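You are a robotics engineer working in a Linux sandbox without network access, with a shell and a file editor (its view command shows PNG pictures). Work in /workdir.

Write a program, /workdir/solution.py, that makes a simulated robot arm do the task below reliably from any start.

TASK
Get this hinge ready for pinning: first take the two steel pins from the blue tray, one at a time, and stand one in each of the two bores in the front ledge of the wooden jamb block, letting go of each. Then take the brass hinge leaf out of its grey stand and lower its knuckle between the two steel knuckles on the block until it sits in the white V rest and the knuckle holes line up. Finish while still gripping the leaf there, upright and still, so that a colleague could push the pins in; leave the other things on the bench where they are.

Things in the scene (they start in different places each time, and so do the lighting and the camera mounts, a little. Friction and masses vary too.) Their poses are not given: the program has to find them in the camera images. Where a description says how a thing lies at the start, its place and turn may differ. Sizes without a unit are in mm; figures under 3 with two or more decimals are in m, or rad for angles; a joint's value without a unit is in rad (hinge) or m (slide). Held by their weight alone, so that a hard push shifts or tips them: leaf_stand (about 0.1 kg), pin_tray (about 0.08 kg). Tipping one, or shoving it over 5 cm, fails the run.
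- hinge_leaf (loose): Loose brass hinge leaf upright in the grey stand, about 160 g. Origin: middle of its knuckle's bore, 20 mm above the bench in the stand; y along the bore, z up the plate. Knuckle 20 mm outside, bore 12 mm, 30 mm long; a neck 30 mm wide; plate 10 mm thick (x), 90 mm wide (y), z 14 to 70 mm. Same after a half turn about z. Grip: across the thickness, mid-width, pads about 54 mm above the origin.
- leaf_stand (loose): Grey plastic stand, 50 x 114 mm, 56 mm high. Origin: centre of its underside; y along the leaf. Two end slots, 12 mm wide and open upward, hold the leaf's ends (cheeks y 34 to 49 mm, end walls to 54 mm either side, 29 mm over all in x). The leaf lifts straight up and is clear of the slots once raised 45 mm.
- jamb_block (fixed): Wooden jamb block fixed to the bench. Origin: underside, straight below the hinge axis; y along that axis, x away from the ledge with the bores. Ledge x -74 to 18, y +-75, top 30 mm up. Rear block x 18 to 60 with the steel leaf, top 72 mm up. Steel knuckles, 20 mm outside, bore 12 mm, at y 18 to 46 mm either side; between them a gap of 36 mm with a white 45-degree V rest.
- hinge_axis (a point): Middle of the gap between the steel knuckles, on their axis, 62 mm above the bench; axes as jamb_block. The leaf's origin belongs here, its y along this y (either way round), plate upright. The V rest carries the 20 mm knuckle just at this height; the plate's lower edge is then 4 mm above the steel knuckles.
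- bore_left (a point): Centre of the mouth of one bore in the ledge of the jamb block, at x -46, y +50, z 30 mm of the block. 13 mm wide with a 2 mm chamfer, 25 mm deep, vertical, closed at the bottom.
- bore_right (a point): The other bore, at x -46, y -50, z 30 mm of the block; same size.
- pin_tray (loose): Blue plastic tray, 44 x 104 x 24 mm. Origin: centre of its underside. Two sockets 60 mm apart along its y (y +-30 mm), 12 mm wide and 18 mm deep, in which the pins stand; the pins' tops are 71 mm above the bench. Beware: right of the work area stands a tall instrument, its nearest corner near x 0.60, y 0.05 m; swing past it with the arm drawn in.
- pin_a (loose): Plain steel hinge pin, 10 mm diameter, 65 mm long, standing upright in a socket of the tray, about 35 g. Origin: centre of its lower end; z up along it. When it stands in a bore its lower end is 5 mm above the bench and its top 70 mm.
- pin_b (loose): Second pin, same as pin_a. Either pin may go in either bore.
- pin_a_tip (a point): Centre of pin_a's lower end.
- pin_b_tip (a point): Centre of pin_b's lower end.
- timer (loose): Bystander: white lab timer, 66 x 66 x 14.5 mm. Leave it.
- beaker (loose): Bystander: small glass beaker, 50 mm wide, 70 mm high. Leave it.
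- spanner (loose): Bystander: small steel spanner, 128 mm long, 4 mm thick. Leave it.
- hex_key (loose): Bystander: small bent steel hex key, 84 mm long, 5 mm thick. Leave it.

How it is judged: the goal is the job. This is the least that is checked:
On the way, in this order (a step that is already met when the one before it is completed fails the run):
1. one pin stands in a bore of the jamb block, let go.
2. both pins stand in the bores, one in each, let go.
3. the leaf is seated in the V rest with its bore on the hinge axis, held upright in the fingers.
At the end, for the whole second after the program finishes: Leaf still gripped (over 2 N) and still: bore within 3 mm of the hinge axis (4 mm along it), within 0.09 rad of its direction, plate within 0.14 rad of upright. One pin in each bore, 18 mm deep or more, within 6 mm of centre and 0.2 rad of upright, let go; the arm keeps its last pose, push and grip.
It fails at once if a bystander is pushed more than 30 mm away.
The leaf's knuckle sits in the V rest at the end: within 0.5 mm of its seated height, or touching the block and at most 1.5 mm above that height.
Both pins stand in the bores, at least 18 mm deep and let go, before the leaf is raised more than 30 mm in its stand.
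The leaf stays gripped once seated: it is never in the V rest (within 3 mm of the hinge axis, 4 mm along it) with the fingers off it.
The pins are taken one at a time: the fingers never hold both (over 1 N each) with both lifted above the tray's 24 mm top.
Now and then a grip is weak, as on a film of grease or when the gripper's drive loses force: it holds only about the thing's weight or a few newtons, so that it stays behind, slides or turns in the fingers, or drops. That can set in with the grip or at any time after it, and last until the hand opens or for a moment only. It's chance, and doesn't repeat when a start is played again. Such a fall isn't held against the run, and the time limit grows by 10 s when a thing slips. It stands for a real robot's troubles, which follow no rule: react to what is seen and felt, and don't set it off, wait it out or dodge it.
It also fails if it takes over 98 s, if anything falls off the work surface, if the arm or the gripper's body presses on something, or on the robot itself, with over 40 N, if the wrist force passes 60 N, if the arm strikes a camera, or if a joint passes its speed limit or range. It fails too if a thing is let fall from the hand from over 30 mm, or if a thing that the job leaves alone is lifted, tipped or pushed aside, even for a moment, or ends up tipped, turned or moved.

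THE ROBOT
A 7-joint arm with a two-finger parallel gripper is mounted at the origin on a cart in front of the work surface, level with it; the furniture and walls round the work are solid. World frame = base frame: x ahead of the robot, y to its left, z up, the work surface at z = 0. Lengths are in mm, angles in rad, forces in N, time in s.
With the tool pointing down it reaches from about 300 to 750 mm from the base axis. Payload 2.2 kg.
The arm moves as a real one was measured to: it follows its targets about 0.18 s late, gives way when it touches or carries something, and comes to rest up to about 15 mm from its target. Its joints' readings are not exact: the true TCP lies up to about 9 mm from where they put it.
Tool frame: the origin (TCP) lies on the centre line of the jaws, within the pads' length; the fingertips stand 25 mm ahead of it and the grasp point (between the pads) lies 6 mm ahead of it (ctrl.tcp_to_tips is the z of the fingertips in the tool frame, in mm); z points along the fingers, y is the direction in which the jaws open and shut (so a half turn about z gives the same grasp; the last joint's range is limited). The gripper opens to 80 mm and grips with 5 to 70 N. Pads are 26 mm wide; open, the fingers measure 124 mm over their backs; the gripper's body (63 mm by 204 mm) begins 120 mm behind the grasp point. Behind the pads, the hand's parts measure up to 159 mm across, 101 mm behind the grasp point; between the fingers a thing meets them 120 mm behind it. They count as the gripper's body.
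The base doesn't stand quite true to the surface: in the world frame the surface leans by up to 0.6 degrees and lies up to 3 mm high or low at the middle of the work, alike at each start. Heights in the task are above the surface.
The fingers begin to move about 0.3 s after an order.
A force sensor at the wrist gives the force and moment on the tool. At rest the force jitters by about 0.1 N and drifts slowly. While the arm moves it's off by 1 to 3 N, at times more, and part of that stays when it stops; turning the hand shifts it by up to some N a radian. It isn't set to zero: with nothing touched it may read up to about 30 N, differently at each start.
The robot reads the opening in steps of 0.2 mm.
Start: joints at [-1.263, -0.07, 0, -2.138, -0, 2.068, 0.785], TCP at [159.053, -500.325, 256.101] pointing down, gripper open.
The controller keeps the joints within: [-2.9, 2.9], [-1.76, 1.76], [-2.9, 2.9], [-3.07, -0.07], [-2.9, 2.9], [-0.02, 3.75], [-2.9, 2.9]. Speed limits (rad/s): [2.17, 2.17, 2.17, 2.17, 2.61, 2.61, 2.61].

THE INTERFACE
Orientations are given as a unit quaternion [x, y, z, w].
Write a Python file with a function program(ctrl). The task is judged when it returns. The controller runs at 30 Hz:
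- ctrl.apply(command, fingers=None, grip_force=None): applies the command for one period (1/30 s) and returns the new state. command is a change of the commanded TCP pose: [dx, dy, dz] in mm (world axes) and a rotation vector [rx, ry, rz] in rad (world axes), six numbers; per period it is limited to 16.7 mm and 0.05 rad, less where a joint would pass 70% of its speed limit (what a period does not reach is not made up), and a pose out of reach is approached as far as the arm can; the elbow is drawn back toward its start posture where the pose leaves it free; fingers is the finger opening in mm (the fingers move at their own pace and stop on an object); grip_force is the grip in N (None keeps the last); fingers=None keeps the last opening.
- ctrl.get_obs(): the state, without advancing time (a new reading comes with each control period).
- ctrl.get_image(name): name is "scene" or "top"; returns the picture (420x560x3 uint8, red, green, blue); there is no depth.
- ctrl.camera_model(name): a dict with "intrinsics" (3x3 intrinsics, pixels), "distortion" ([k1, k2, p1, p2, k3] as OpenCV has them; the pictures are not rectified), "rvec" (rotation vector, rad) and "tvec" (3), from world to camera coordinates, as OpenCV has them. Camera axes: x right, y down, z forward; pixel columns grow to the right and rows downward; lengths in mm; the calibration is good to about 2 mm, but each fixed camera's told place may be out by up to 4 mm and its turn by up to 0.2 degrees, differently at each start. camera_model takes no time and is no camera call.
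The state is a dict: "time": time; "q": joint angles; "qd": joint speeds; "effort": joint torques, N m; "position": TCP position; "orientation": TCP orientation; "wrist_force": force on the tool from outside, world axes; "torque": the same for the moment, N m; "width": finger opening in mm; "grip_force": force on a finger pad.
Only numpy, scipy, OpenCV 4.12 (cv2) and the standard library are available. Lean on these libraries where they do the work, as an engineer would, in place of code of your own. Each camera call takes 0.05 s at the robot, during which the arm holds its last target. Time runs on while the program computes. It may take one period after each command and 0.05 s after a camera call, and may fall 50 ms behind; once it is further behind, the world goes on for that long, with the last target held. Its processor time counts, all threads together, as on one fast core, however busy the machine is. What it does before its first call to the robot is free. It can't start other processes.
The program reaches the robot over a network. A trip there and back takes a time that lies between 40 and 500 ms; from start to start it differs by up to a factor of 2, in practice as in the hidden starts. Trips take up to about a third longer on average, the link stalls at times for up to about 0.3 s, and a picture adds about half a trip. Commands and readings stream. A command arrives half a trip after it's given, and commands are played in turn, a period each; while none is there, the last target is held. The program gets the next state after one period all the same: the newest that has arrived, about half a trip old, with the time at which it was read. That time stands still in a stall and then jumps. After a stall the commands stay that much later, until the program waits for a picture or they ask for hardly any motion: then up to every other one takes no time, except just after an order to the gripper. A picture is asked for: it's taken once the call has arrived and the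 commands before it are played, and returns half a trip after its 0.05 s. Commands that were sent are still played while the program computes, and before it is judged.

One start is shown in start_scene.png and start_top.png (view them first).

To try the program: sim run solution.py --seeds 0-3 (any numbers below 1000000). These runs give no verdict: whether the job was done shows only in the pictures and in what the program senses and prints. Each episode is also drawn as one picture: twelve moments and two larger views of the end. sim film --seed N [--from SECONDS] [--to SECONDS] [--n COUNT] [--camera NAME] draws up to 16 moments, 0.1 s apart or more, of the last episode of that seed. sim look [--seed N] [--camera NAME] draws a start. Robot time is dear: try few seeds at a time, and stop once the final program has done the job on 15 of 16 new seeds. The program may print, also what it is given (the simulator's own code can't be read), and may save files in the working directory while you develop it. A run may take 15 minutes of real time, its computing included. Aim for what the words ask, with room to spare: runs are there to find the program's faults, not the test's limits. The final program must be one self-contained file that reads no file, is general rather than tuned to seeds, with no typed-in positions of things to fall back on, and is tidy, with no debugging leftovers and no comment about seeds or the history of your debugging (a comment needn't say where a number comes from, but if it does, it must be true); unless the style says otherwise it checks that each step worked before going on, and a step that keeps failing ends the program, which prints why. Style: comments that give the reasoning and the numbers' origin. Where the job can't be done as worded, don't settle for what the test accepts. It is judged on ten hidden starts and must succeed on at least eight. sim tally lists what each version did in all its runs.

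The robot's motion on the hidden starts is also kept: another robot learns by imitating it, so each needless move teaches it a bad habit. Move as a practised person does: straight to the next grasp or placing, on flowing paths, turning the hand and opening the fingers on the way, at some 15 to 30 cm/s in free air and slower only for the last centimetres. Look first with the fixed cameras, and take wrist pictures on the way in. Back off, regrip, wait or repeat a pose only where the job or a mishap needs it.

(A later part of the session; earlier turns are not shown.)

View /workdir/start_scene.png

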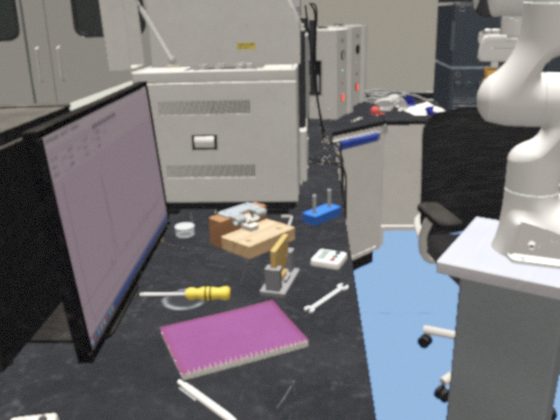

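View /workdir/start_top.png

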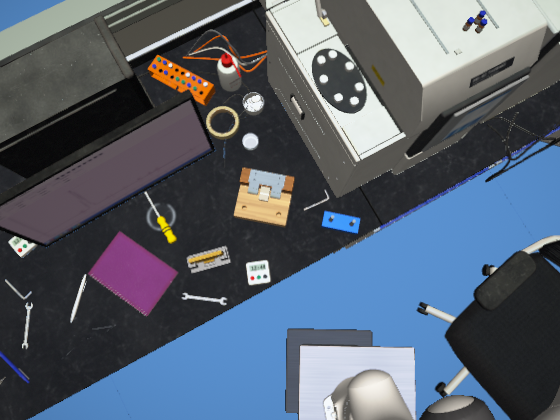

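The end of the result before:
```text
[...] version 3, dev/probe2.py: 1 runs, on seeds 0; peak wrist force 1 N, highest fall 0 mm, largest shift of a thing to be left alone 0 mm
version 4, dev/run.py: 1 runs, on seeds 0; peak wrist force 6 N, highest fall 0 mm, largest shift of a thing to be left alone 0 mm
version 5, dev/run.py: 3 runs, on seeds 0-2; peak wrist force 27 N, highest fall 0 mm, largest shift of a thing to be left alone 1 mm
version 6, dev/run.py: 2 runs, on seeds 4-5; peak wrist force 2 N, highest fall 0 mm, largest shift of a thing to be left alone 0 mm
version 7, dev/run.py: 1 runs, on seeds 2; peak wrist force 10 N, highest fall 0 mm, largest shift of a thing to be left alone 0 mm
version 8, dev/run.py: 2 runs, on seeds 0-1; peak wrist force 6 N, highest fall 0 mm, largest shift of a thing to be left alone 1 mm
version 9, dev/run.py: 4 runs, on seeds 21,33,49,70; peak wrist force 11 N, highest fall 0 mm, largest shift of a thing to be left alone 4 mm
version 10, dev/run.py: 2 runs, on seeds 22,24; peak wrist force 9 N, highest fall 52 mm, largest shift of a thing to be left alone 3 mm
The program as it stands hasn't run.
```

```bash
cd /workdir && cat -n solution.py | sed -n 517,900p
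```

```bash
cd /workdir && cat -n solution.py | sed -n 900,1300p
```

View /workdir/pics/film_32_22.png

View /workdir/pics/film_32_24.png

```text
   517	    def sight_leaf(self, image, state, in_hand):
   518	        """The leaf's pose in the hand; between the pads it can only slide and turn in its own plane."""
   519	        hand, far, near = self.hand_view(state)
   520	
   521	        def slipped(x):
   522	            return in_hand @ pose((0, x[0], x[1] + 50), (x[2], 0, 0)) @ pose(UP * -50)
   523	
   524	        def sketch(x):
   525	            return Shape(far, placed(slipped(x), PLATE), near), self.scene.across(hand, np.r_[x[3], 0])
   526	
   527	        x, misfit, _ = fit(self.scene, image, sketch, [4, 2, 0.06, 2], self.backdrop["scene"],
   528	                           [(FINGER_ROOTS, hand)], grey_weight=0.5, one_hue=True, rounds=14)
   529	        return slipped(x), misfit
   530	
   531	    def pin_from_side(self, image, foot, there_at_first):
   532	        """Does a pin stand on this point? None if the scene camera cannot tell."""
   533	        view = self.scene.centre - foot
   534	        side = np.cross(UP, view) / norm(view[:2])
   535	        offsets = np.array([0, -2, 2, -11, 11])[:, None]  # the pin, the pin leaning, and beside it
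   536	        points = at(self.apparent(self.scene), foot + np.arange(2, 22, 2.0)[:, None, None] * UP + offsets * side)
   537	        now, before = self.scene.sample(image, points), self.scene.sample(self.backdrop["scene"], points)
   538	        u, v = self.scene.project(points[:, 0]).round().astype(int).T
   539	        window = (u.min() - 5, v.min() - 5, np.ptp(u) + 11, np.ptp(v) + 11)
   540	        others = [(shape, T) for shape, T in self.in_front_of(foot) if norm((T[:3, 3] - foot)[:2]) > 78]
   541	        in_view = unhidden(self.scene, window, others)[v - window[1], u - window[0]] > 0
   542	        usable = in_view & (norm(now - before, axis=2)[:, 3:].max(1) < 20)  # a change beside it is something else
   543	        if not usable[:3].any():  # only near its foot is a pin sure to stand against blue or wood
   544	            return None
   545	        change = norm(now[:, :3] - before[:, :1], axis=2)[usable]
   546	        return bool(change.min(1).max() < 25 if there_at_first else change[:, 0].max() > 25)
   547	
   548	    def pin_from_above(self, image, foot, there_at_first):
   549	        """Is there a pin's white top, 70 mm up and perhaps leaning a little, over this point?"""
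   550	        x, y = np.mgrid[-6:7:2, -6:7:2]
   551	        points = at(self.apparent(self.top), np.dstack([foot[0] + x, foot[1] + y, 0 * x + 70]))
   552	        now, before = self.top.sample(image, points), self.top.sample(self.backdrop["top"], points)
   553	        if there_at_first:  # the blue tray has little red
   554	            return now[..., 0].max() > (before[..., 0].max() + np.percentile(before[..., 0], 20)) / 2
   555	        return (now - before)[..., 2].max() > 30  # and wood has little blue
   556	
   557	    def find_lying_pin(self, image):
   558	        """Pose (y along it) of a pin that lies on the bench or on the ledge, or None."""
   559	        change = norm(plan_view(self.top, image, 5) - plan_view(self.top, self.backdrop["top"], 5), axis=0)
   560	        score, rough = search((ramp(change, 20, 50), lambda x, y: (abs(x) < 5) & (abs(y) < 32)))
   561	        if score < 0.5:
   562	            return None
   563	        centre = rough[:3, 3] + UP * 5
   564	        higher = centre + (self.top.centre - centre) * 30 / (self.top.centre - centre)[2]
   565	        x, y, _ = at(inv(self.seen["block"]), higher)
   566	        rough[:3, 3] = higher if -74 < x < 18 and abs(y) < 75 else centre
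   567	        T = fit_from_above(self.top, image, LYING_PIN, rough, backdrop=self.backdrop["top"])
   568	        return self.thing("tray") @ inv(self.seen["tray"]) @ T  # the top camera errs alike for its neighbours
   569	
   570	    def bare(self, points):
   571	        """Did the survey show only dark bench at these points?"""
   572	        colours = self.top.sample(self.backdrop["top"], at(self.apparent(self.top), points))
   573	        return (colours.max(2) > 120).mean() < 0.02
   574	
   575	    def leaf_untouched(self, image):
   576	        """Does the plate, above the stand's cheeks, look from the side as it did in the survey?"""
   577	        y, z = np.mgrid[-42:43:6, 60:85:4]
   578	        points = at(self.apparent(self.scene, self.thing("stand")), np.dstack([0 * y, y, z]))
   579	        change = self.scene.sample(image, points) - self.scene.sample(self.backdrop["scene"], points)
   580	        return np.percentile(norm(change, axis=2), 85) < 20
   581	
   582	    def find_leaf_again(self, image):
   583	        """Is the leaf upright in its stand? If so, note where the two are now."""
   584	        score, rough = rough_poses(self.top, image)["stand"]
   585	        if score < 0.45 or norm(rough[:3, 3] - self.seen["stand"][:3, 3]) > 50:
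   586	            return False
   587	        self.seen["stand"] = fit_from_above(self.top, image, SHAPES["stand"], rough)
   588	        return True
   589	
   590	
   591	# ---------------------------------------------------------------- keeping clear
   592	
   593	def obstacle(T, x0, x1, y0, y1, z0, z1):
   594	    low, high = np.array([x0, y0, z0]), np.array([x1, y1, z1])
   595	    return inv(T @ pose((low + high) / 2)), (high - low) / 2
   596	
   597	
   598	# The instrument and the monitor, from the corner nearest the work. They were triangulated in the two
   599	# cameras and checked by touch: the instrument begins some 40 mm nearer than the task's "x 0.60".
   600	FURNITURE = [obstacle(pose((561, 59, 0), UP * np.radians(30.3)), 0, 600, -600, 0, 0, 390),
   601	             obstacle(pose((683, 409, 0), UP * np.radians(32)) @ pose(rotvec=(0, 0.07, 0)), 0, 300, 0, 600, 0, 390)]
   602	
   603	# Balls (x, y, z, radius) in the tool frame that fill out the hand's body, the wrist and the fingers.
   604	HAND_BALLS = np.array(
   605	    [(x, y, z, 12) for x in (-10, 10) for y in (-90, 90) for z in (-126, -150, -175, -195, -215)]
   606	    + [(0, y, z, 31) for y in range(-70, 71, 20) for z in (-145, -180)]
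   607	    + [(0, 0, z, 49) for z in range(-210, -350, -25)]
   608	    + [(0, y, z, 17) for y in (-35, 35) for z in (-50, -75, -100)]
   609	    + [(x, side * y, z, radius) for x in (-9, 9) for side in (-1, 1)
   610	       for y, z, radius in ((14, 21, 4), (20, 8, 5), (25, -8, 6), (30, -26, 8))], float)
   611	
   612	
   613	def clearance(stances, obstacles, balls=HAND_BALLS):
   614	    """For each stance, the least gap between the hand and the obstacles."""
   615	    hands = np.array([hand_pose(s) for s in stances])
   616	    centres = balls[:, :3] @ hands[:, :3, :3].transpose(0, 2, 1) + hands[:, None, :3, 3]
   617	    gaps = []
   618	    for to_local, half in obstacles:
   619	        outside = abs(at(to_local, centres)) - half
   620	        gaps.append(norm(np.maximum(outside, 0), axis=2) + np.minimum(outside.max(2), 0) - balls[:, 3])
   621	    return np.min(gaps, axis=(0, 2))
   622	
   623	
   624	def choose(costs, gaps, usable):
   625	    """Index of the plainest usable option that leaves 12 mm; less room costs dearly, under 3 mm is out."""
   626	    for i in np.argsort(np.array(costs) + np.maximum(12 - gaps, 0) ** 2 / 8):
   627	        if gaps[i] > 3 and usable(i):
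   628	            return i
   629	    return None
   630	
   631	
   632	# ---------------------------------------------------------------- paths, as one stance per period
   633	
   634	TOP_SPEED, TOP_ACCELERATION, TOP_TURN = 290.0, 900.0, 1.25
   635	
   636	
   637	def ease(t):
   638	    """Minimum-jerk progress from 0 to 1, with peak speed 1.875 and peak acceleration 5.77."""
   639	    t = np.clip(t, 0, 1)
   640	    return t ** 3 * (10 - 15 * t + 6 * t * t)
   641	
   642	
   643	def duration(distance, turn=0.0):
   644	    return max(1.875 * distance / TOP_SPEED, np.sqrt(5.77 * distance / TOP_ACCELERATION),
   645	               1.875 * turn / TOP_TURN, 0.2)
   646	
   647	
   648	def ticks(seconds):
   649	    return np.linspace(0, seconds, int(np.ceil(seconds / PERIOD)) + 1)[1:]
   650	
   651	
   652	def line(start, goal, seconds):
   653	    return start + ease(ticks(seconds) / seconds)[:, None] * (goal - start)
   654	
   655	
   656	def arc(start, goal, top, rise, fall, bow=0.0):
   657	    """Up to height top, across and down, blended; plumb for the first rise and the last fall mm.
   658	
   659	    bow draws the middle of the way toward the robot, where there is room to turn the hand.
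   660	    """
   661	    top = max(top, start[2] + rise + 5, goal[2] + fall + 3)
   662	    up, down, change = top - start[2], top - goal[2], goal - start
   663	    t_up, t_down = duration(up), 1.2 * duration(down)
   664	    t_across = duration(np.hypot(norm(change[:2]), 2.5 * bow), norm(change[3:]))
   665	    share = np.linspace(0, 1, 50)
   666	    leave = t_up * np.interp(rise, up * ease(share), share)
   667	    spare = t_down * np.interp(fall, down * ease(share), share)
   668	    total = max(leave + t_across + spare, t_up + t_down)
   669	    t = ticks(total)
   670	    across = ease((t - leave) / (total - spare - leave))[:, None]
   671	    path = start + across * change
   672	    middle = (start + goal)[:2] / 2
   673	    path[:, :2] -= bow * np.sin(np.pi * across) * middle / norm(middle)
   674	    path[:, 2] = start[2] + up * ease(t / t_up) - down * ease((t - total) / t_down + 1)
   675	    return path
   676	
   677	
   678	def swing(start, goal, inner, late):
   679	    """Round the base at an even pace, drawn in to radius inner until the instrument is passed.
   680	
   681	    The greater late is, the more of the swing is done before the arm reaches out.
   682	    """
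   683	    (a0, r0), (a1, r1) = [(np.arctan2(s[1], s[0]), norm(s[:2])) for s in (start, goal)]
   684	    s = np.linspace(0, 1, 200)
   685	    swung = 1 - (1 - s) ** late
   686	    angle = a0 + (a1 - a0) * swung
   687	    radius = r0 + (inner - r0) * ease(swung / 0.6) + (r1 - inner) * ease((s - 0.6) / 0.5) / ease(0.8)
   688	    height = start[2] + (goal[2] - start[2]) * ease((s - 0.4) / 0.9) / ease(0.6 / 0.9)
   689	    points = np.c_[radius * np.cos(angle), radius * np.sin(angle), height]
   690	    length = np.r_[0, np.cumsum(norm(np.diff(points, axis=0), axis=1))]
   691	    t = ticks(max(length[-1] / TOP_SPEED, norm((goal - start)[3:]) / TOP_TURN) + 0.9)
   692	    progress = np.cumsum(ease(t / 0.8) * ease(t[-1] - t))  # 0.8 s to get going, 1 s to stop
   693	    progress /= progress[-1]
   694	    return np.c_[np.transpose([np.interp(progress * length[-1], length, c) for c in points.T]),
   695	                 start[3:] + progress[:, None] * (goal - start)[3:]]
   696	
   697	
   698	# ---------------------------------------------------------------- following a path
   699	
   700	# The arm behaves as springs and dampers at the joints and at the flange (SI units), with dry friction
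   701	# in the joints; the values were fitted to a logged motion. Friction is fed forward at 90 %, since
   702	# too much would make it hunt.
   703	JOINT_SPRING, JOINT_DAMPER = np.diag([40, 30, 50, 25, 35, 25, 10]), np.diag([4, 6, 5, 5, 3, 2, 1])
   704	FLANGE_SPRING, FLANGE_DAMPER = np.diag([400] * 3 + [15] * 3), np.diag([37] * 3 + [2] * 3)
   705	JOINT_FRICTION = 0.9 * np.array([0.85, 0.9, 0.75, 1.17, 0.92, 0.45, 0.6])
   706	JOINT_INERTIA, FLANGE_MASS = np.diag([0.25, 0.25, 0.15, 0.1, 0.1, 0.1, 0.1]), 4.5
   707	LEVER = np.array([1.0] * 3 + [150.0] * 3)  # mm that weigh as much as a radian
   708	
   709	
   710	class Arm:
   711	    """Makes the true hand follow stances, to about a millimetre where it moves slowly."""
   712	
   713	    def __init__(self, ctrl, world):
   714	        self.ctrl, self.world = ctrl, world
   715	        self.state = ctrl.get_obs()
   716	        self.q = np.array(self.state["q"], float)  # the joints that go with the wanted pose
   717	        self.sent = tcp(self.q)
   718	        self.recent = deque([self.sent] * 16, 16)
   719	        self.velocity, self.sliding = np.zeros(6), np.zeros(7)
   720	        self.ahead, self.trim = np.zeros(6), np.zeros(6)
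   721	        self.forces, self.zero = deque([self.state["wrist_force"]] * 6, 6), self.state["wrist_force"]
   722	        self.fingers, self.grip, self.load = None, None, 0.0
   723	        self.stance = np.r_[self.hand[:3, 3], heading(self.hand), 0]
   724	        self.rebase()
   725	
   726	    @property
   727	    def hand(self):
   728	        return self.world.hand(self.state["q"])
   729	
   730	    @property
   731	    def force(self):
   732	        return np.mean(list(self.forces)[-3:], 0) - self.zero
   733	
   734	    def tare(self):
   735	        self.zero = np.mean(self.forces, 0)
   736	
   737	    def as_read(self, stance):
   738	        """What the robot will report when the hand truly has this stance."""
   739	        return tcp(self.q) @ inv(self.world.hand(self.q)) @ hand_pose(stance)
   740	
   741	    def rebase(self):
   742	        """After the world's estimate has changed, take up the difference gradually."""
   743	        self.slack, self.since = difference(self.recent[-1], self.as_read(self.stance)), 0.0
   744	
   745	    def path_error(self):
   746	        """Error to the nearest point of the last half second's path, so that lag is no error; and speed."""
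   747	        here, path = tcp(self.state["q"]), np.array(self.recent)
   748	        errors = LEVER * np.c_[path[:, :3, 3] - here[:3, 3],
   749	                               Rotation.from_matrix(path[:, :3, :3] @ here[:3, :3].T).as_rotvec()]
   750	        legs = np.diff(errors, axis=0)
   751	        along = np.clip(-(errors[:-1] * legs).sum(1) / ((legs ** 2).sum(1) + 1e-9), 0, 1)
   752	        nearest = errors[:-1] + along[:, None] * legs
   753	        error = np.clip(nearest[norm(nearest, axis=1).argmin()], -4, 4) / LEVER
   754	        return error, norm(legs[-8:], axis=1).max() / PERIOD
   755	
   756	    def spring_stretch(self, wanted):
   757	        """How far the command must lead the wanted pose for the springs to supply the torque needed."""
   758	        q = joints_toward(self.q, wanted)
   759	        turn, self.q = q - self.q, q
   760	        self.sliding += (np.sign(turn) - self.sliding) * (1 - np.exp(-abs(turn) / 0.0007))
   761	        velocity = difference(wanted, self.recent[-1]) * METRES / PERIOD
   762	        acceleration = np.clip(velocity - self.velocity, -0.05, 0.05) / PERIOD
   763	        self.velocity = velocity
   764	        J, F = jacobian(q), jacobian(q, FLANGE_BEHIND_TCP)
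   765	        torque = (JOINT_FRICTION * self.sliding + self.load * J[2]
   766	                  + 0.9 * (JOINT_DAMPER + F.T @ FLANGE_DAMPER @ F) @ turn / PERIOD
   767	                  + (JOINT_INERTIA + FLANGE_MASS * F[:3].T @ F[:3]) @ np.linalg.pinv(J) @ acceleration)
   768	        return J @ np.linalg.solve(JOINT_SPRING + F.T @ FLANGE_SPRING @ F, torque) / METRES
   769	
   770	    def step(self, stance, touching=False):
   771	        self.stance, self.since = stance, self.since + PERIOD
   772	        wanted = moved(self.as_read(stance), self.slack * (1 - ease(self.since / 0.45)))
   773	        error, speed = self.path_error()
   774	        if touching:  # in contact an error of place is no cause to push harder
   775	            error[:3] = 0
   776	        self.trim += 1.8 * PERIOD * error / (1 + (speed / 80) ** 2) - 0.1 * min(speed / TOP_SPEED, 1) * self.trim
   777	        self.ahead += 0.7 * (self.spring_stretch(wanted) - self.ahead)
   778	        self.recent.append(wanted)
   779	
   780	        # The controller drops whatever exceeds its limits per period; stay inside them and catch up later.
   781	        command = difference(moved(wanted, self.ahead + self.trim + 0.3 * error), self.sent)
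   782	        joint_share = abs(np.linalg.pinv(jacobian(self.q)) @ (command * METRES)) / PERIOD / JOINT_SPEED
   783	        command /= max(1, norm(command[:3]) / 16, norm(command[3:]) / 0.049, joint_share.max() / 0.58)
   784	        self.sent = moved(self.sent, command)
   785	        self.state = self.ctrl.apply(command, fingers=self.fingers, grip_force=self.grip)
   786	        self.forces.append(self.state["wrist_force"])
   787	
   788	    def wait(self, seconds, until=lambda: False, touching=False):
   789	        for _ in ticks(seconds):
   790	            if until():
   791	                break
   792	            self.step(self.stance, touching)
   793	        return until()
   794	
   795	    def picture(self, camera):
   796	        image = camera.picture()
   797	        self.state = self.ctrl.get_obs()
   798	        return image
   799	
   800	
   801	# ---------------------------------------------------------------- the job
   802	
   803	OPENING = 26.0  # leaves 8 mm each side of pin or plate
   804	EMPTY = 1.5  # the pads are soft: on the 10 mm pin or plate the opening reads 4.5 to 9
   805	TRAVEL = 86.0  # height of whatever hangs lowest on the way: 14 mm over pins, knuckles and beaker
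   806	CREEP = 55.0  # speed over the last centimetres of a placing
   807	PIN_GRIP = 63.0  # TCP above the pin's lower end: the pads cover 27 mm and end up 13 mm above the ledge
   808	LOOKOUT = np.array([340, -130, 220, np.pi / 2, 0])  # from here the arm hides none of the work
   809	MISHAPS_ALLOWED = 4
   810	
   811	PIN_BALLS = np.array([(0, 0, z, 5) for z in range(5, 61, 11)], float)
   812	LEAF_BALLS = np.array([(0, y, 19, 5) for y in range(-40, 41, 16)] + [(0, y, 0, 10) for y in (-5, 5)], float)
   813	
   814	# Where to try for a bore, relative to the scene camera's line of sight and across it. The chamfer
   815	# catches the pin from 3.5 mm, so the spots lie closer than that.
   816	BORE_SPOTS = [(0, 0), (-3, 0), (3, 0), (0, 3), (0, -3), (-6, 0), (6, 0), (-4, 4), (4, -4), (-4, -4), (4, 4)]
   817	
   818	
   819	def lean_for(in_hand):
   820	    """The hand's lean at which the thing held is upright."""
   821	    return np.arctan2(-in_hand[0, 2], -in_hand[2, 2])
   822	
   823	
   824	class Job:
   825	    def __init__(self, ctrl):
   826	        self.world = World(ctrl)
   827	        self.world.survey()
   828	        self.arm = Arm(ctrl, self.world)
   829	        self.in_tray, self.bores = self.plan_order()  # both as sides, -1 or 1
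   830	        self.filled, self.unchecked = [], []  # bores with a pin; those not yet seen to have one
   831	        self.lying = None  # pose of a dropped pin
   832	        self.in_hand, self.balls_held = None, None  # pose in the tool frame and outline of what is held
   833	        self.hand_seen, self.mishaps = False, 0
   834	
   835	    # ---- places
   836	
   837	    def socket(self, side):
   838	        return at(self.world.thing("tray"), (0, 30 * side, 24))
   839	
   840	    def bore(self, side):
   841	        return at(self.world.thing("block"), (-46, 50 * side, 30))
   842	
   843	    def next_bore(self):
   844	        return next(side for side in self.bores if side not in self.filled)
   845	
   846	    def leaf(self):
   847	        return self.world.thing("stand") @ pose(UP * 20)
   848	
   849	    def hinge(self):
   850	        return self.world.thing("block") @ pose(UP * 62)
   851	
   852	    def obstacles(self, leaf=True):
   853	        """What stands tall enough to be in the way."""
   854	        block, stand = self.world.thing("block"), self.world.thing("stand")
   855	        pins = [self.socket(side) for side in self.in_tray] + [self.bore(side) for side in self.filled]
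   856	        return (FURNITURE + [obstacle(block, -10, 60, -46, 46, 0, 72), obstacle(block, 18, 60, -75, 75, 0, 66)]
   857	                + [obstacle(stand, -5, 5, -45, 45, 0, 90), obstacle(stand, -15, 15, -54, 54, 0, 56)] * leaf
   858	                + [obstacle(pose(p * [1, 1, 0]), -5, 5, -5, 5, 0, 71) for p in pins])
   859	
   860	    # ---- planning
   861	
   862	    def plan_order(self):
   863	        """Which pin goes first and into which bore: the shortest tour from the arm's start to the leaf."""
   864	        def tour(sides):
   865	            a, b = sides
   866	            stops = [self.arm.stance[:3], self.socket(a), self.bore(b), self.socket(-a), self.bore(-b),
   867	                     self.leaf()[:3, 3]]
   868	            return norm(np.diff(stops, axis=0), axis=1).sum()
   869	
   870	        a, b = min(product((-1, 1), repeat=2), key=tour)
   871	        return [a, -a], [b, -b]
   872	
   873	    def toward_camera(self):
   874	        view = self.world.scene.centre - (self.world.thing("tray") + self.world.thing("block"))[:3, 3] / 2
   875	        return np.arctan2(view[1], view[0])
   876	
   877	    def plan_pin_grip(self, side):
   878	        """Yaw and lean. Room allowing, the scene camera looks through the gap between upright fingers.
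   879	
   880	        Distance from that camera is what is known worst. With this yaw such an error only shifts the
   881	        pin along the pads, and by as much as it shifts the bore, so it cancels.
   882	        """
   883	        options = np.radians(list(product(range(-120, 91, 15), (0, -12, 12, -24, 24))))
   884	        stances = [stance_for(self.socket(side) + UP * (PIN_GRIP - 18), self.toward_camera() + turn, lean)
   885	                   for turn, lean in options]
   886	        best = choose(abs(options) @ [3, 15], clearance(stances, self.obstacles()), lambda i: reachable(stances[i]))
   887	        if best is None:
   888	            raise Failure("there is no room for the hand to reach a pin")
   889	        return stances[best][3:]
   890	
   891	    def plan_insertion(self, yaw, in_hand):
   892	        """The stance that holds the pin upright with its end at the bore's mouth, turned least from yaw."""
   893	        turns = np.radians(np.arange(-180, 181, 15))
   894	        stances = [stance_for(self.bore(self.next_bore()), yaw + turn, lean_for(in_hand), in_hand[:3, 3])
   895	                   for turn in turns]
   896	        deep = [raised(stance, -24) for stance in stances]
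   897	        # The bore guides the hand, so the knuckles beside it need little margin.
   898	        gaps = clearance(deep, self.obstacles())
   899	        gaps = np.minimum(np.where(gaps > 1, gaps + 8, gaps), clearance(deep, FURNITURE))
   900	        best = choose(abs(turns) * 3, gaps, lambda i: reachable(deep[i]))
```

```text
   900	        best = choose(abs(turns) * 3, gaps, lambda i: reachable(deep[i]))
   901	        return None if best is None else stances[best]
   902	
   903	    def plan_lying_grip(self):
   904	        """Stance and the pin's pose, for a hand that leans along a lying pin and takes it near one end.
   905	
   906	        Leaning back by the rest of a quarter turn then stands the pin up.
   907	        """
   908	        world, centre = self.world, self.lying[:3, 3]
   909	        on_bench = centre[2] < 20
   910	        low = [obstacle(world.thing("tray"), -22, 22, -52, 52, 0, 24),
   911	               obstacle(world.thing("stand"), -25, 25, -57, 57, 0, 8),
   912	               obstacle(world.thing("block"), -17, 17, -13, 13, 0, 60)]
   913	        low += [obstacle(world.thing("block"), -74, 18, -75, 75, 0, 30)] * int(on_bench)
   914	        stances, pins, costs = [], [], []
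   915	        for end, half_turns, lean in product((-1, 1), (-1, 0, 1, 2), np.radians([45, 35, 55])):
   916	            bearing = heading(self.lying) + end * np.pi / 2
   917	            along, sign = direction(bearing), (-1) ** abs(half_turns)
   918	            # The fingertips' lower corners come down on the surface, 14 mm from the pin's end.
   919	            stances.append(stance_for(centre + 18.5 * along - UP * 5, bearing + half_turns * np.pi, sign * lean,
   920	                                      (13 * sign, 0, 25)))
   921	            pins.append(pose(centre - 32.5 * along, np.cross(UP, along) * np.pi / 2))
   922	            costs.append(abs(lean - np.pi / 4) * 10 + abs(stances[-1][3] - 1.0))
   923	
   924	        def usable(i):
   925	            x, y = np.mgrid[-4:45:3, -18:19:3]
   926	            ground = pose(centre - UP * 5, UP * np.arctan2(pins[i][1, 2], pins[i][0, 2]))
   927	            return (reachable(stances[i]) and (not on_bench or world.bare(at(ground, np.dstack([x, y, 0 * x]))))
   928	                    and self.plan_insertion(stances[i][3], inv(hand_pose(stances[i])) @ pins[i]) is not None)
   929	
   930	        best = choose(costs, clearance(stances, self.obstacles() + low) + 2, usable)
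   931	        if best is None:
   932	            raise Failure("a pin was dropped where the fingers have no room to pick it up")
   933	        return stances[best], pins[best]
   934	
   935	    def plan_leaf_grip(self):
   936	        """The stance that grasps the leaf, and the yaw with which it goes into the V rest.
   937	
   938	        Mid-width and upright wherever there is room. The hand's long side lies across the plate, so
   939	        near the furniture it grips toward one end and leans along the plate. That lean stays until
   940	        the end; where it is in the way at the block, the leaf is given a half turn.
   941	        """
   942	        options, costs, ends = [], [], (self.leaf(), self.hinge())
   943	        for offset, lean, halves in product(range(-30, 31, 10), np.radians(np.arange(-48, 49, 4)),
   944	                                            ((1, 1), (1, -1), (-1, 1))):
   945	            if offset * lean < 0:
   946	                continue
   947	            # Where a finger's lower edge passes over the stand's cheeks (36 mm up) it keeps 5 mm clear.
   948	            c, s = np.cos(lean), abs(np.sin(lean))
   949	            short_of_cheek = max(30 - (abs(offset) - 25 * s + 13 * c), 0)
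   950	            height = max(57, 41 + 25 * c + 13 * s - short_of_cheek * c / (s + 1e-6))
   951	            options.append([np.r_[at(T, (0, offset * half * halves[0], height)),
   952	                                  heading(T) + half * np.pi / 2, lean * halves[0]] for T, half in zip(ends, halves)])
   953	            costs.append(abs(offset) / 12 + abs(lean) * 6 + 8 * (min(halves) < 0))
   954	        options = np.array(options)
   955	        gaps = np.minimum(clearance(options[:, 0], FURNITURE), clearance(options[:, 1], FURNITURE))
   956	        best = choose(costs, gaps, lambda i: reachable(options[i, 0]) and reachable(options[i, 1]))
   957	        if best is None:
   958	            raise Failure("the leaf stands so near the furniture that no grip has room at both stand and block")
   959	        return options[best, 0], options[best, 1, 3]
   960	
   961	    def balls(self):
   962	        if self.in_hand is None:
   963	            return HAND_BALLS
   964	        return np.vstack([HAND_BALLS, np.c_[at(self.in_hand, self.balls_held[:, :3]), self.balls_held[:, 3]]])
   965	
   966	    def clearest(self, paths, obstacles):
   967	        """The first path that keeps 12 mm clear, or as much as its ends do; else the best of them."""
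   968	        best, balls = (-np.inf, None), self.balls()
   969	        for path in paths:
   970	            gaps = clearance(path[::-2], obstacles, balls)
   971	            spare = gaps.min() - min(12, gaps[0] - 2, gaps[-1] - 2)
   972	            if spare >= 0:
   973	                return path
   974	            best = max(best, (spare, path), key=lambda pair: pair[0])
   975	        if best[0] < -9:
   976	            raise Failure("there is no clear path for the hand")
   977	        return best[1]
   978	
   979	    def route(self, goal, rise, fall, obstacles, travel=TRAVEL):
   980	        start, balls = self.arm.stance, self.balls()
   981	        if start[1] < -300:  # still where the arm started, beyond the instrument
   982	            return self.clearest((swing(start, goal, inner, late)
   983	                                  for inner in (400, 360) for late in (1, 1.4, 2, 3)), obstacles)
   984	        hang = max(s[2] - (at(hand_pose(s), balls[:, :3])[:, 2] - balls[:, 3]).min() for s in (start, goal))
   985	        return self.clearest((arc(start, goal, travel + hang + extra, rise + extra, fall + extra, bow)
   986	                              for bow in (0, 30, 60, 100, 150) for extra in (0, 12, 24, 40)), obstacles)
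   987	
   988	    def rise_to_leave(self):
   989	        """How far the empty hand must go straight up until its tips are above pin and leaf alike."""
   990	        return max(np.clip(125 - self.arm.stance[2], 0, 32 if self.arm.stance[2] < 72 else 45), 1)
   991	
   992	    # ---- moving
   993	
   994	    def step(self, stance, touching=False):
   995	        """One period of motion, watched for a lost thing and for a collision."""
   996	        arm, stride = self.arm, stance - self.arm.stance
   997	        arm.step(stance, touching)
   998	        if norm(arm.force) > 30:
   999	            self.give_way()
  1000	            raise Failure("the hand ran into something")
  1001	        if self.in_hand is not None and arm.state["width"] < EMPTY:
  1002	            for share in 1 - ease(ticks(0.25) / 0.25):
  1003	                arm.step(arm.stance + stride * share)
  1004	            raise Mishap("it slipped out of the fingers")
  1005	
  1006	    def follow(self, path):
  1007	        for stance in path:
  1008	            self.step(stance)
  1009	
  1010	    def give_way(self, lift=0.0):
  1011	        """Take the strain out of a contact by making the hand's real place the wanted one."""
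  1012	        arm = self.arm
  1013	        for stance in line(arm.stance, np.r_[arm.hand[:3, 3] + UP * lift, arm.stance[3:]], 0.25):
  1014	            arm.step(stance, touching=True)
  1015	
  1016	    def lower(self, path, depth, press, free=0.0, let_go_at=np.inf):
  1017	        """Flow from the path into a creep of depth mm, yielding to side forces. Returns the depth reached.
  1018	
  1019	        It ends early when the hand stands still against most of the force press. No contact is
  1020	        expected for the first free mm; at let_go_at the fingers are told to open.
  1021	        """
  1022	        arm, end, overlap = self.arm, path[-1], 12
  1023	        for stance in path[:-overlap]:
  1024	            self.step(stance)
  1025	            if free and arm.force[2] > 9 and norm((stance - end)[:2]) < 5:  # it hangs lower than it should
  1026	                self.give_way()
  1027	                return end[2] - arm.hand[2, 3]
  1028	        tail, zero = path[-overlap:], arm.zero
  1029	        sunk, give, touching, history = 0.0, np.zeros(2), False, []
  1030	        for i, t in enumerate(ticks(5)):
  1031	            here = arm.hand[:3, 3]
  1032	            reached = end[2] - here[2]
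  1033	            if free and reached < free and not touching:  # the sensor's zero has wandered on the way
  1034	                arm.zero = np.clip(np.mean(arm.forces, 0), zero - (5, 5, 1.5), zero + (5, 5, 1.5))
  1035	            force = arm.force
  1036	            touching = touching or force[2] > 2.5
  1037	            if reached > let_go_at:
  1038	                arm.fingers, self.in_hand = OPENING, None
  1039	            history.append((arm.state["time"], reached))
  1040	            past = [r for time, r in history if time < history[-1][0] - 0.3]
  1041	            if reached > depth - 1.5 or (past and reached - past[-1] < 0.25 and force[2] > 0.7 * press):
  1042	                break
  1043	            pace = ease(t / 0.3) * np.clip(1 - force[2] / press, -0.5, 1)
  1044	            if touching:
  1045	                give += 4 * PERIOD * force[:2] * max(1 - 0.8 / (norm(force[:2]) + 1e-9), 0)
  1046	            elif sunk < free + 4:  # ease off until the hand is in line
  1047	                pace *= np.clip(2.2 - norm(here[:2] - end[:2]), 0.35, 1)
  1048	            left = depth - sunk + touching * 2.5 * max(force[2], 0)  # the arm yields about 2 mm a newton
  1049	            sunk += PERIOD * pace * np.clip(7 * left + 3, 0, CREEP)
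  1050	            self.step(tail[min(i, len(tail) - 1)] + np.r_[give, -sunk, 0, 0], touching)
  1051	        return reached
  1052	
  1053	    def hop(self, goal, height):
  1054	        """From where the thing held is resting, a short path over to height above it at the goal."""
  1055	        arm = self.arm
  1056	        resting = arm.hand[2, 3]
  1057	        end = np.r_[goal[:2], max(resting, goal[2]) + height, goal[3:]]
  1058	        return arc(arm.stance, end, 0, max(resting - arm.stance[2], 0) + 0.6 * height - 3, 0.5)
  1059	
  1060	    # ---- grasping
  1061	
  1062	    def look_at_hand(self):
  1063	        arm, world = self.arm, self.world
  1064	        arm.wait(0.1)
  1065	        above, q = arm.picture(world.top), arm.state["q"]
  1066	        side = arm.picture(world.scene)
  1067	        self.hand_seen = world.sight_cap(above, q) & world.sight_fingers(side, arm.state)
  1068	        arm.rebase()
  1069	
  1070	    def reach_down(self, path, force):
  1071	        """Follow the path to a grasp. Once in line the order to close goes early, as the fingers start 0.3 s late."""
  1072	        arm = self.arm
  1073	
  1074	        def in_line():  # to about the play of a pin in its socket or of the leaf in its slots
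  1075	            return abs(at(inv(arm.hand), path[-1][:3])[1]) < 1.3
  1076	
  1077	        for left, stance in zip(range(len(path), 0, -1), path):
  1078	            if left <= 9 and in_line():
  1079	                arm.fingers, arm.grip = 0, force
  1080	            self.step(stance)
  1081	            if stance[2] - path[-1][2] > 40:
  1082	                arm.tare()
  1083	            elif arm.force[2] > 7:
  1084	                arm.fingers = OPENING
  1085	                self.give_way()
  1086	                raise Mishap("a finger came down on something")
  1087	        arm.wait(0.6, lambda: arm.fingers == 0 or in_line())
  1088	
  1089	    def close_on(self, thing, balls, force, weight):
  1090	        """Grip the thing whose pose is given, and work out how it sits in the hand."""
  1091	        arm = self.arm
  1092	        arm.fingers, arm.grip = 0, force
  1093	        self.check_bores()
  1094	        for attempt in range(3):
  1095	            arm.wait(1.2, lambda: arm.state["width"] < 11 and arm.state["grip_force"] > 0.6 * force)
  1096	            if not EMPTY < arm.state["width"] < 11:
  1097	                raise Mishap("the fingers did not close on it")
  1098	            if arm.state["grip_force"] > 0.6 * force:
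  1099	                break
  1100	            print("The grip is weak; gripping afresh.")
  1101	            self.let_go()
  1102	            arm.fingers = 0
  1103	        else:
  1104	            raise Failure("the gripper gives no force")
  1105	        arm.tare()
  1106	        arm.zero, arm.load = arm.zero - UP * weight, weight
  1107	        # The pads centre the thing and lay it flat between them; along them it stays as it was.
  1108	        found = inv(arm.hand) @ thing
  1109	        self.in_hand = inv(hand_pose((0, 0, 0, np.pi / 2, lean_for(found))))
  1110	        self.in_hand[:3, 3], self.balls_held = found[:3, 3] * [1, 0, 1], balls
  1111	
  1112	    def let_go(self):
  1113	        arm = self.arm
  1114	        arm.fingers, arm.load, self.in_hand = OPENING, 0.0, None
  1115	        if not arm.wait(1.5, lambda: arm.state["width"] > 14, touching=True):
  1116	            raise Failure("the fingers do not open")
  1117	
  1118	    def check_bores(self):
  1119	        """While the fingers close on the next thing there is time to see that the last pin stands."""
  1120	        if self.unchecked:
  1121	            image = self.arm.picture(self.world.scene)
  1122	            seen = {side: self.world.pin_from_side(image, self.bore(side), False) for side in self.unchecked}
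  1123	            self.unchecked = [side for side in seen if not seen[side]]
  1124	            if False in seen.values():
  1125	                raise Mishap("a pin does not stand in its bore")
  1126	
  1127	    # ---- the pins
  1128	
  1129	    def take_standing_pin(self, side):
  1130	        arm = self.arm
  1131	        turn = self.plan_pin_grip(side)
  1132	
  1133	        def grasp():
  1134	            return stance_for(self.socket(side) + UP * (PIN_GRIP - 18), *turn)
  1135	
  1136	        if self.hand_seen:
  1137	            path = self.route(grasp(), self.rise_to_leave(), 36, self.obstacles())
  1138	        else:  # stop for the look with the tips 20 mm above the pin, more than the cameras can be out
  1139	            self.follow(self.route(raised(grasp(), 47), self.rise_to_leave(), 1, self.obstacles()))
  1140	            self.look_at_hand()
  1141	            if not self.hand_seen:
  1142	                raise Mishap("the cameras do not show the hand where it should be")
  1143	            path = line(arm.stance, grasp(), 0.9)
  1144	            path[:, :2] = line(arm.stance, grasp(), 0.45)[np.minimum(np.arange(len(path)), 13), :2]
  1145	        self.reach_down(path, 30)
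  1146	        self.close_on(pose(self.socket(side) - UP * 18), PIN_BALLS, 30, 0.35)
  1147	
  1148	    def take_lying_pin(self):
  1149	        grasp, pin = self.plan_lying_grip()
  1150	        self.lying = None
  1151	        self.lower(self.route(raised(grasp, 16), self.rise_to_leave(), 15, self.obstacles()), 22, 4, free=8)
  1152	        self.give_way(lift=0.7)
  1153	        self.close_on(pin, PIN_BALLS, 25, 0.35)
  1154	
  1155	    def insert_pin(self):
  1156	        mouth = self.plan_insertion(self.arm.stance[3], self.in_hand)
  1157	        if mouth is None:
  1158	            raise Failure("there is no room for the hand over a bore")
  1159	        # Rising 45 mm clears the 18 mm socket even if the pin has slid as far as the pads allow.
  1160	        path, free, spots = self.route(raised(mouth, 14), 45, 20, self.obstacles()), 8, list(BORE_SPOTS)
  1161	        for attempt in range(len(BORE_SPOTS) + 2):
  1162	            above = path[-1][2] - mouth[2]
  1163	            # 10 mm in, the pin cannot fall over; the fingers then open as it reaches the bottom.
  1164	            depth = self.lower(path, above + 23.5, 8, free, let_go_at=above + 10) - above
  1165	            if depth > 6:
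  1166	                break
  1167	            if depth < -4:  # met the ledge early: the pin has slid down in the fingers
  1168	                mouth, spots = raised(mouth, -depth), list(BORE_SPOTS)
  1169	            else:
  1170	                spots.pop(0)
  1171	            if not spots:
  1172	                break
  1173	            shift = at(pose(rotvec=UP * self.toward_camera()), (*spots[0], 0))
  1174	            # Later hops go high enough to leave the bore, in case a slid pin stands on its bottom.
  1175	            path, free = self.hop(mouth + np.r_[shift, 0, 0], 5 if len(spots) > 6 else 28), 0
  1176	        if depth <= 6:
  1177	            raise Failure("the pin does not go into the bore")
  1178	        if self.arm.force[2] > 2.5:
  1179	            self.give_way()
  1180	        self.let_go()
  1181	        side = self.next_bore()
  1182	        self.filled.append(side)
  1183	        self.unchecked.append(side)
  1184	
  1185	    def take_stock(self):
  1186	        """Swing out of the way and see from above where the pins and the leaf are."""
  1187	        world = self.world
  1188	        self.follow(self.route(LOOKOUT, self.rise_to_leave(), 1, self.obstacles()))
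  1189	        image = self.arm.picture(world.top)
  1190	        self.lying = world.find_lying_pin(image)
  1191	
  1192	        def under_lying_pin(point):
  1193	            return self.lying is not None and norm(np.maximum(abs(at(inv(self.lying), point)[:2]) - (0, 32), 0)) < 9
  1194	
  1195	        self.in_tray = [side for side in (-1, 1) if world.pin_from_above(image, self.socket(side), True)]
  1196	        self.filled = [side for side in (-1, 1) if world.pin_from_above(image, self.bore(side), False)
  1197	                       and not under_lying_pin(self.bore(side) + (9, 0, 0))]
  1198	        self.unchecked = []
  1199	        if len(self.in_tray) + len(self.filled) + (self.lying is not None) < 2:
  1200	            raise Failure("a pin is lost from sight")
  1201	        return image
  1202	
  1203	    def note_mishap(self, mishap):
  1204	        print("Mishap:", mishap)
  1205	        self.mishaps += 1
  1206	        if self.mishaps > MISHAPS_ALLOWED:
  1207	            raise Failure(f"too many mishaps; the last: {mishap}")
  1208	        self.let_go()
  1209	
  1210	    def place_pins(self):
  1211	        arm, world = self.arm, self.world
  1212	        while len(self.filled) < 2:
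  1213	            side = None if self.lying is not None else self.in_tray.pop(0)
  1214	            try:
  1215	                self.take_lying_pin() if side is None else self.take_standing_pin(side)
  1216	                self.insert_pin()
  1217	            except Mishap as mishap:
  1218	                self.note_mishap(mishap)
  1219	                # Most often the pin has stayed in its socket, and a glance shows it; else a full look is due.
  1220	                if side and self.mishaps == 1 and world.pin_from_side(arm.picture(world.scene), self.socket(side), True):
  1221	                    self.in_tray.insert(0, side)
  1222	                else:
  1223	                    self.take_stock()
  1224	
  1225	    # ---- the leaf
  1226	
  1227	    def leaf_error(self):
  1228	        """The held leaf's offset from the hinge axis (block axes) and its tilt along that axis."""
  1229	        T = inv(self.hinge()) @ self.arm.hand @ self.in_hand
  1230	        return T[:3, 3], np.arctan2(T[1, 2], T[2, 2])
  1231	
  1232	    def leaf_has_slipped(self):
  1233	        """See how the leaf sits in the hand. Within the sighting's own error the grasp's figures are kept.
  1234	
  1235	        That error grows, for a shift along the plate and for a turn, as the camera sees it more edge-on.
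  1236	        """
  1237	        image = self.arm.picture(self.world.scene)
  1238	        seen, misfit = self.world.sight_leaf(image, self.arm.state, self.in_hand)
  1239	        _, along, up, turn = difference(inv(self.in_hand) @ seen, np.eye(4))[:4]
  1240	        view = at(inv(self.hinge()), self.world.scene.centre)
  1241	        face_on = abs(view[0]) / norm(view)
  1242	        if abs(along) * face_on > 2.5 or abs(turn) * face_on > 0.03:
  1243	            self.in_hand = seen
  1244	        elif abs(up) > 3:
  1245	            self.in_hand = self.in_hand @ pose(UP * up)
  1246	        else:
  1247	            return False
  1248	        return True
  1249	
  1250	    def seat_leaf(self, yaw):
  1251	        def seat(along=0.0):
  1252	            return stance_for(at(self.hinge(), (0, along, 0)), yaw, lean_for(self.in_hand), self.in_hand[:3, 3])
  1253	
  1254	        # It rises and travels 30 mm higher than it must, so that it also clears if it has slid in the pads.
  1255	        path, free = self.route(raised(seat(), 28), 75, 14, self.obstacles(leaf=False), TRAVEL + 18), 5
  1256	        spots = [0, -4, 4, -8, 8]  # the gap leaves 3 mm either way
  1257	        for attempt in range(7):
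  1258	            # Aiming 6 mm past the seat makes sure of contact; 9 N lets the V draw the knuckle to its middle.
  1259	            self.lower(path, path[-1][2] - seat()[2] + 6, 9, free)
  1260	            slipped = self.leaf_has_slipped()
  1261	            offset, tilt = self.leaf_error()
  1262	            if -6 < offset[2] < 3.5 and abs(tilt) < 0.07 and (slipped or self.arm.force[2] > 2):
  1263	                return
  1264	            spots = [0, -4, 4, -8, 8] if slipped else spots[1:]
  1265	            if not spots:
  1266	                break
  1267	            path, free = self.hop(seat(spots[0]), 26 if offset[2] < 12 else 7), 0
  1268	        raise Failure("the leaf does not go down into the V rest")
  1269	
  1270	    def place_leaf(self):
  1271	        arm = self.arm
  1272	        try:
  1273	            grasp, yaw = self.plan_leaf_grip()
  1274	            self.reach_down(self.route(grasp, self.rise_to_leave(), 46, self.obstacles(leaf=False)), 50)
  1275	            self.close_on(self.leaf(), LEAF_BALLS, 50, 1.6)
  1276	            self.seat_leaf(yaw)
  1277	            return True
  1278	        except Mishap as mishap:
  1279	            self.note_mishap(mishap)
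  1280	            if self.unchecked or not self.world.leaf_untouched(arm.picture(self.world.scene)):
  1281	                if not self.world.find_leaf_again(self.take_stock()):
  1282	                    raise Failure("the leaf has fallen out of its stand, and lying flat it cannot be gripped")
  1283	            return False
  1284	
  1285	    def run(self):
  1286	        self.arm.fingers = OPENING
  1287	        done = False
  1288	        while not done:
  1289	            self.place_pins()
  1290	            done = self.place_leaf()
  1291	
  1292	
  1293	def program(ctrl):
  1294	    try:
  1295	        Job(ctrl).run()
  1296	        print("Done: both pins stand in their bores and the leaf is held in the V rest.")
  1297	    except Failure as failure:
  1298	        print("Stopped:", failure)
```

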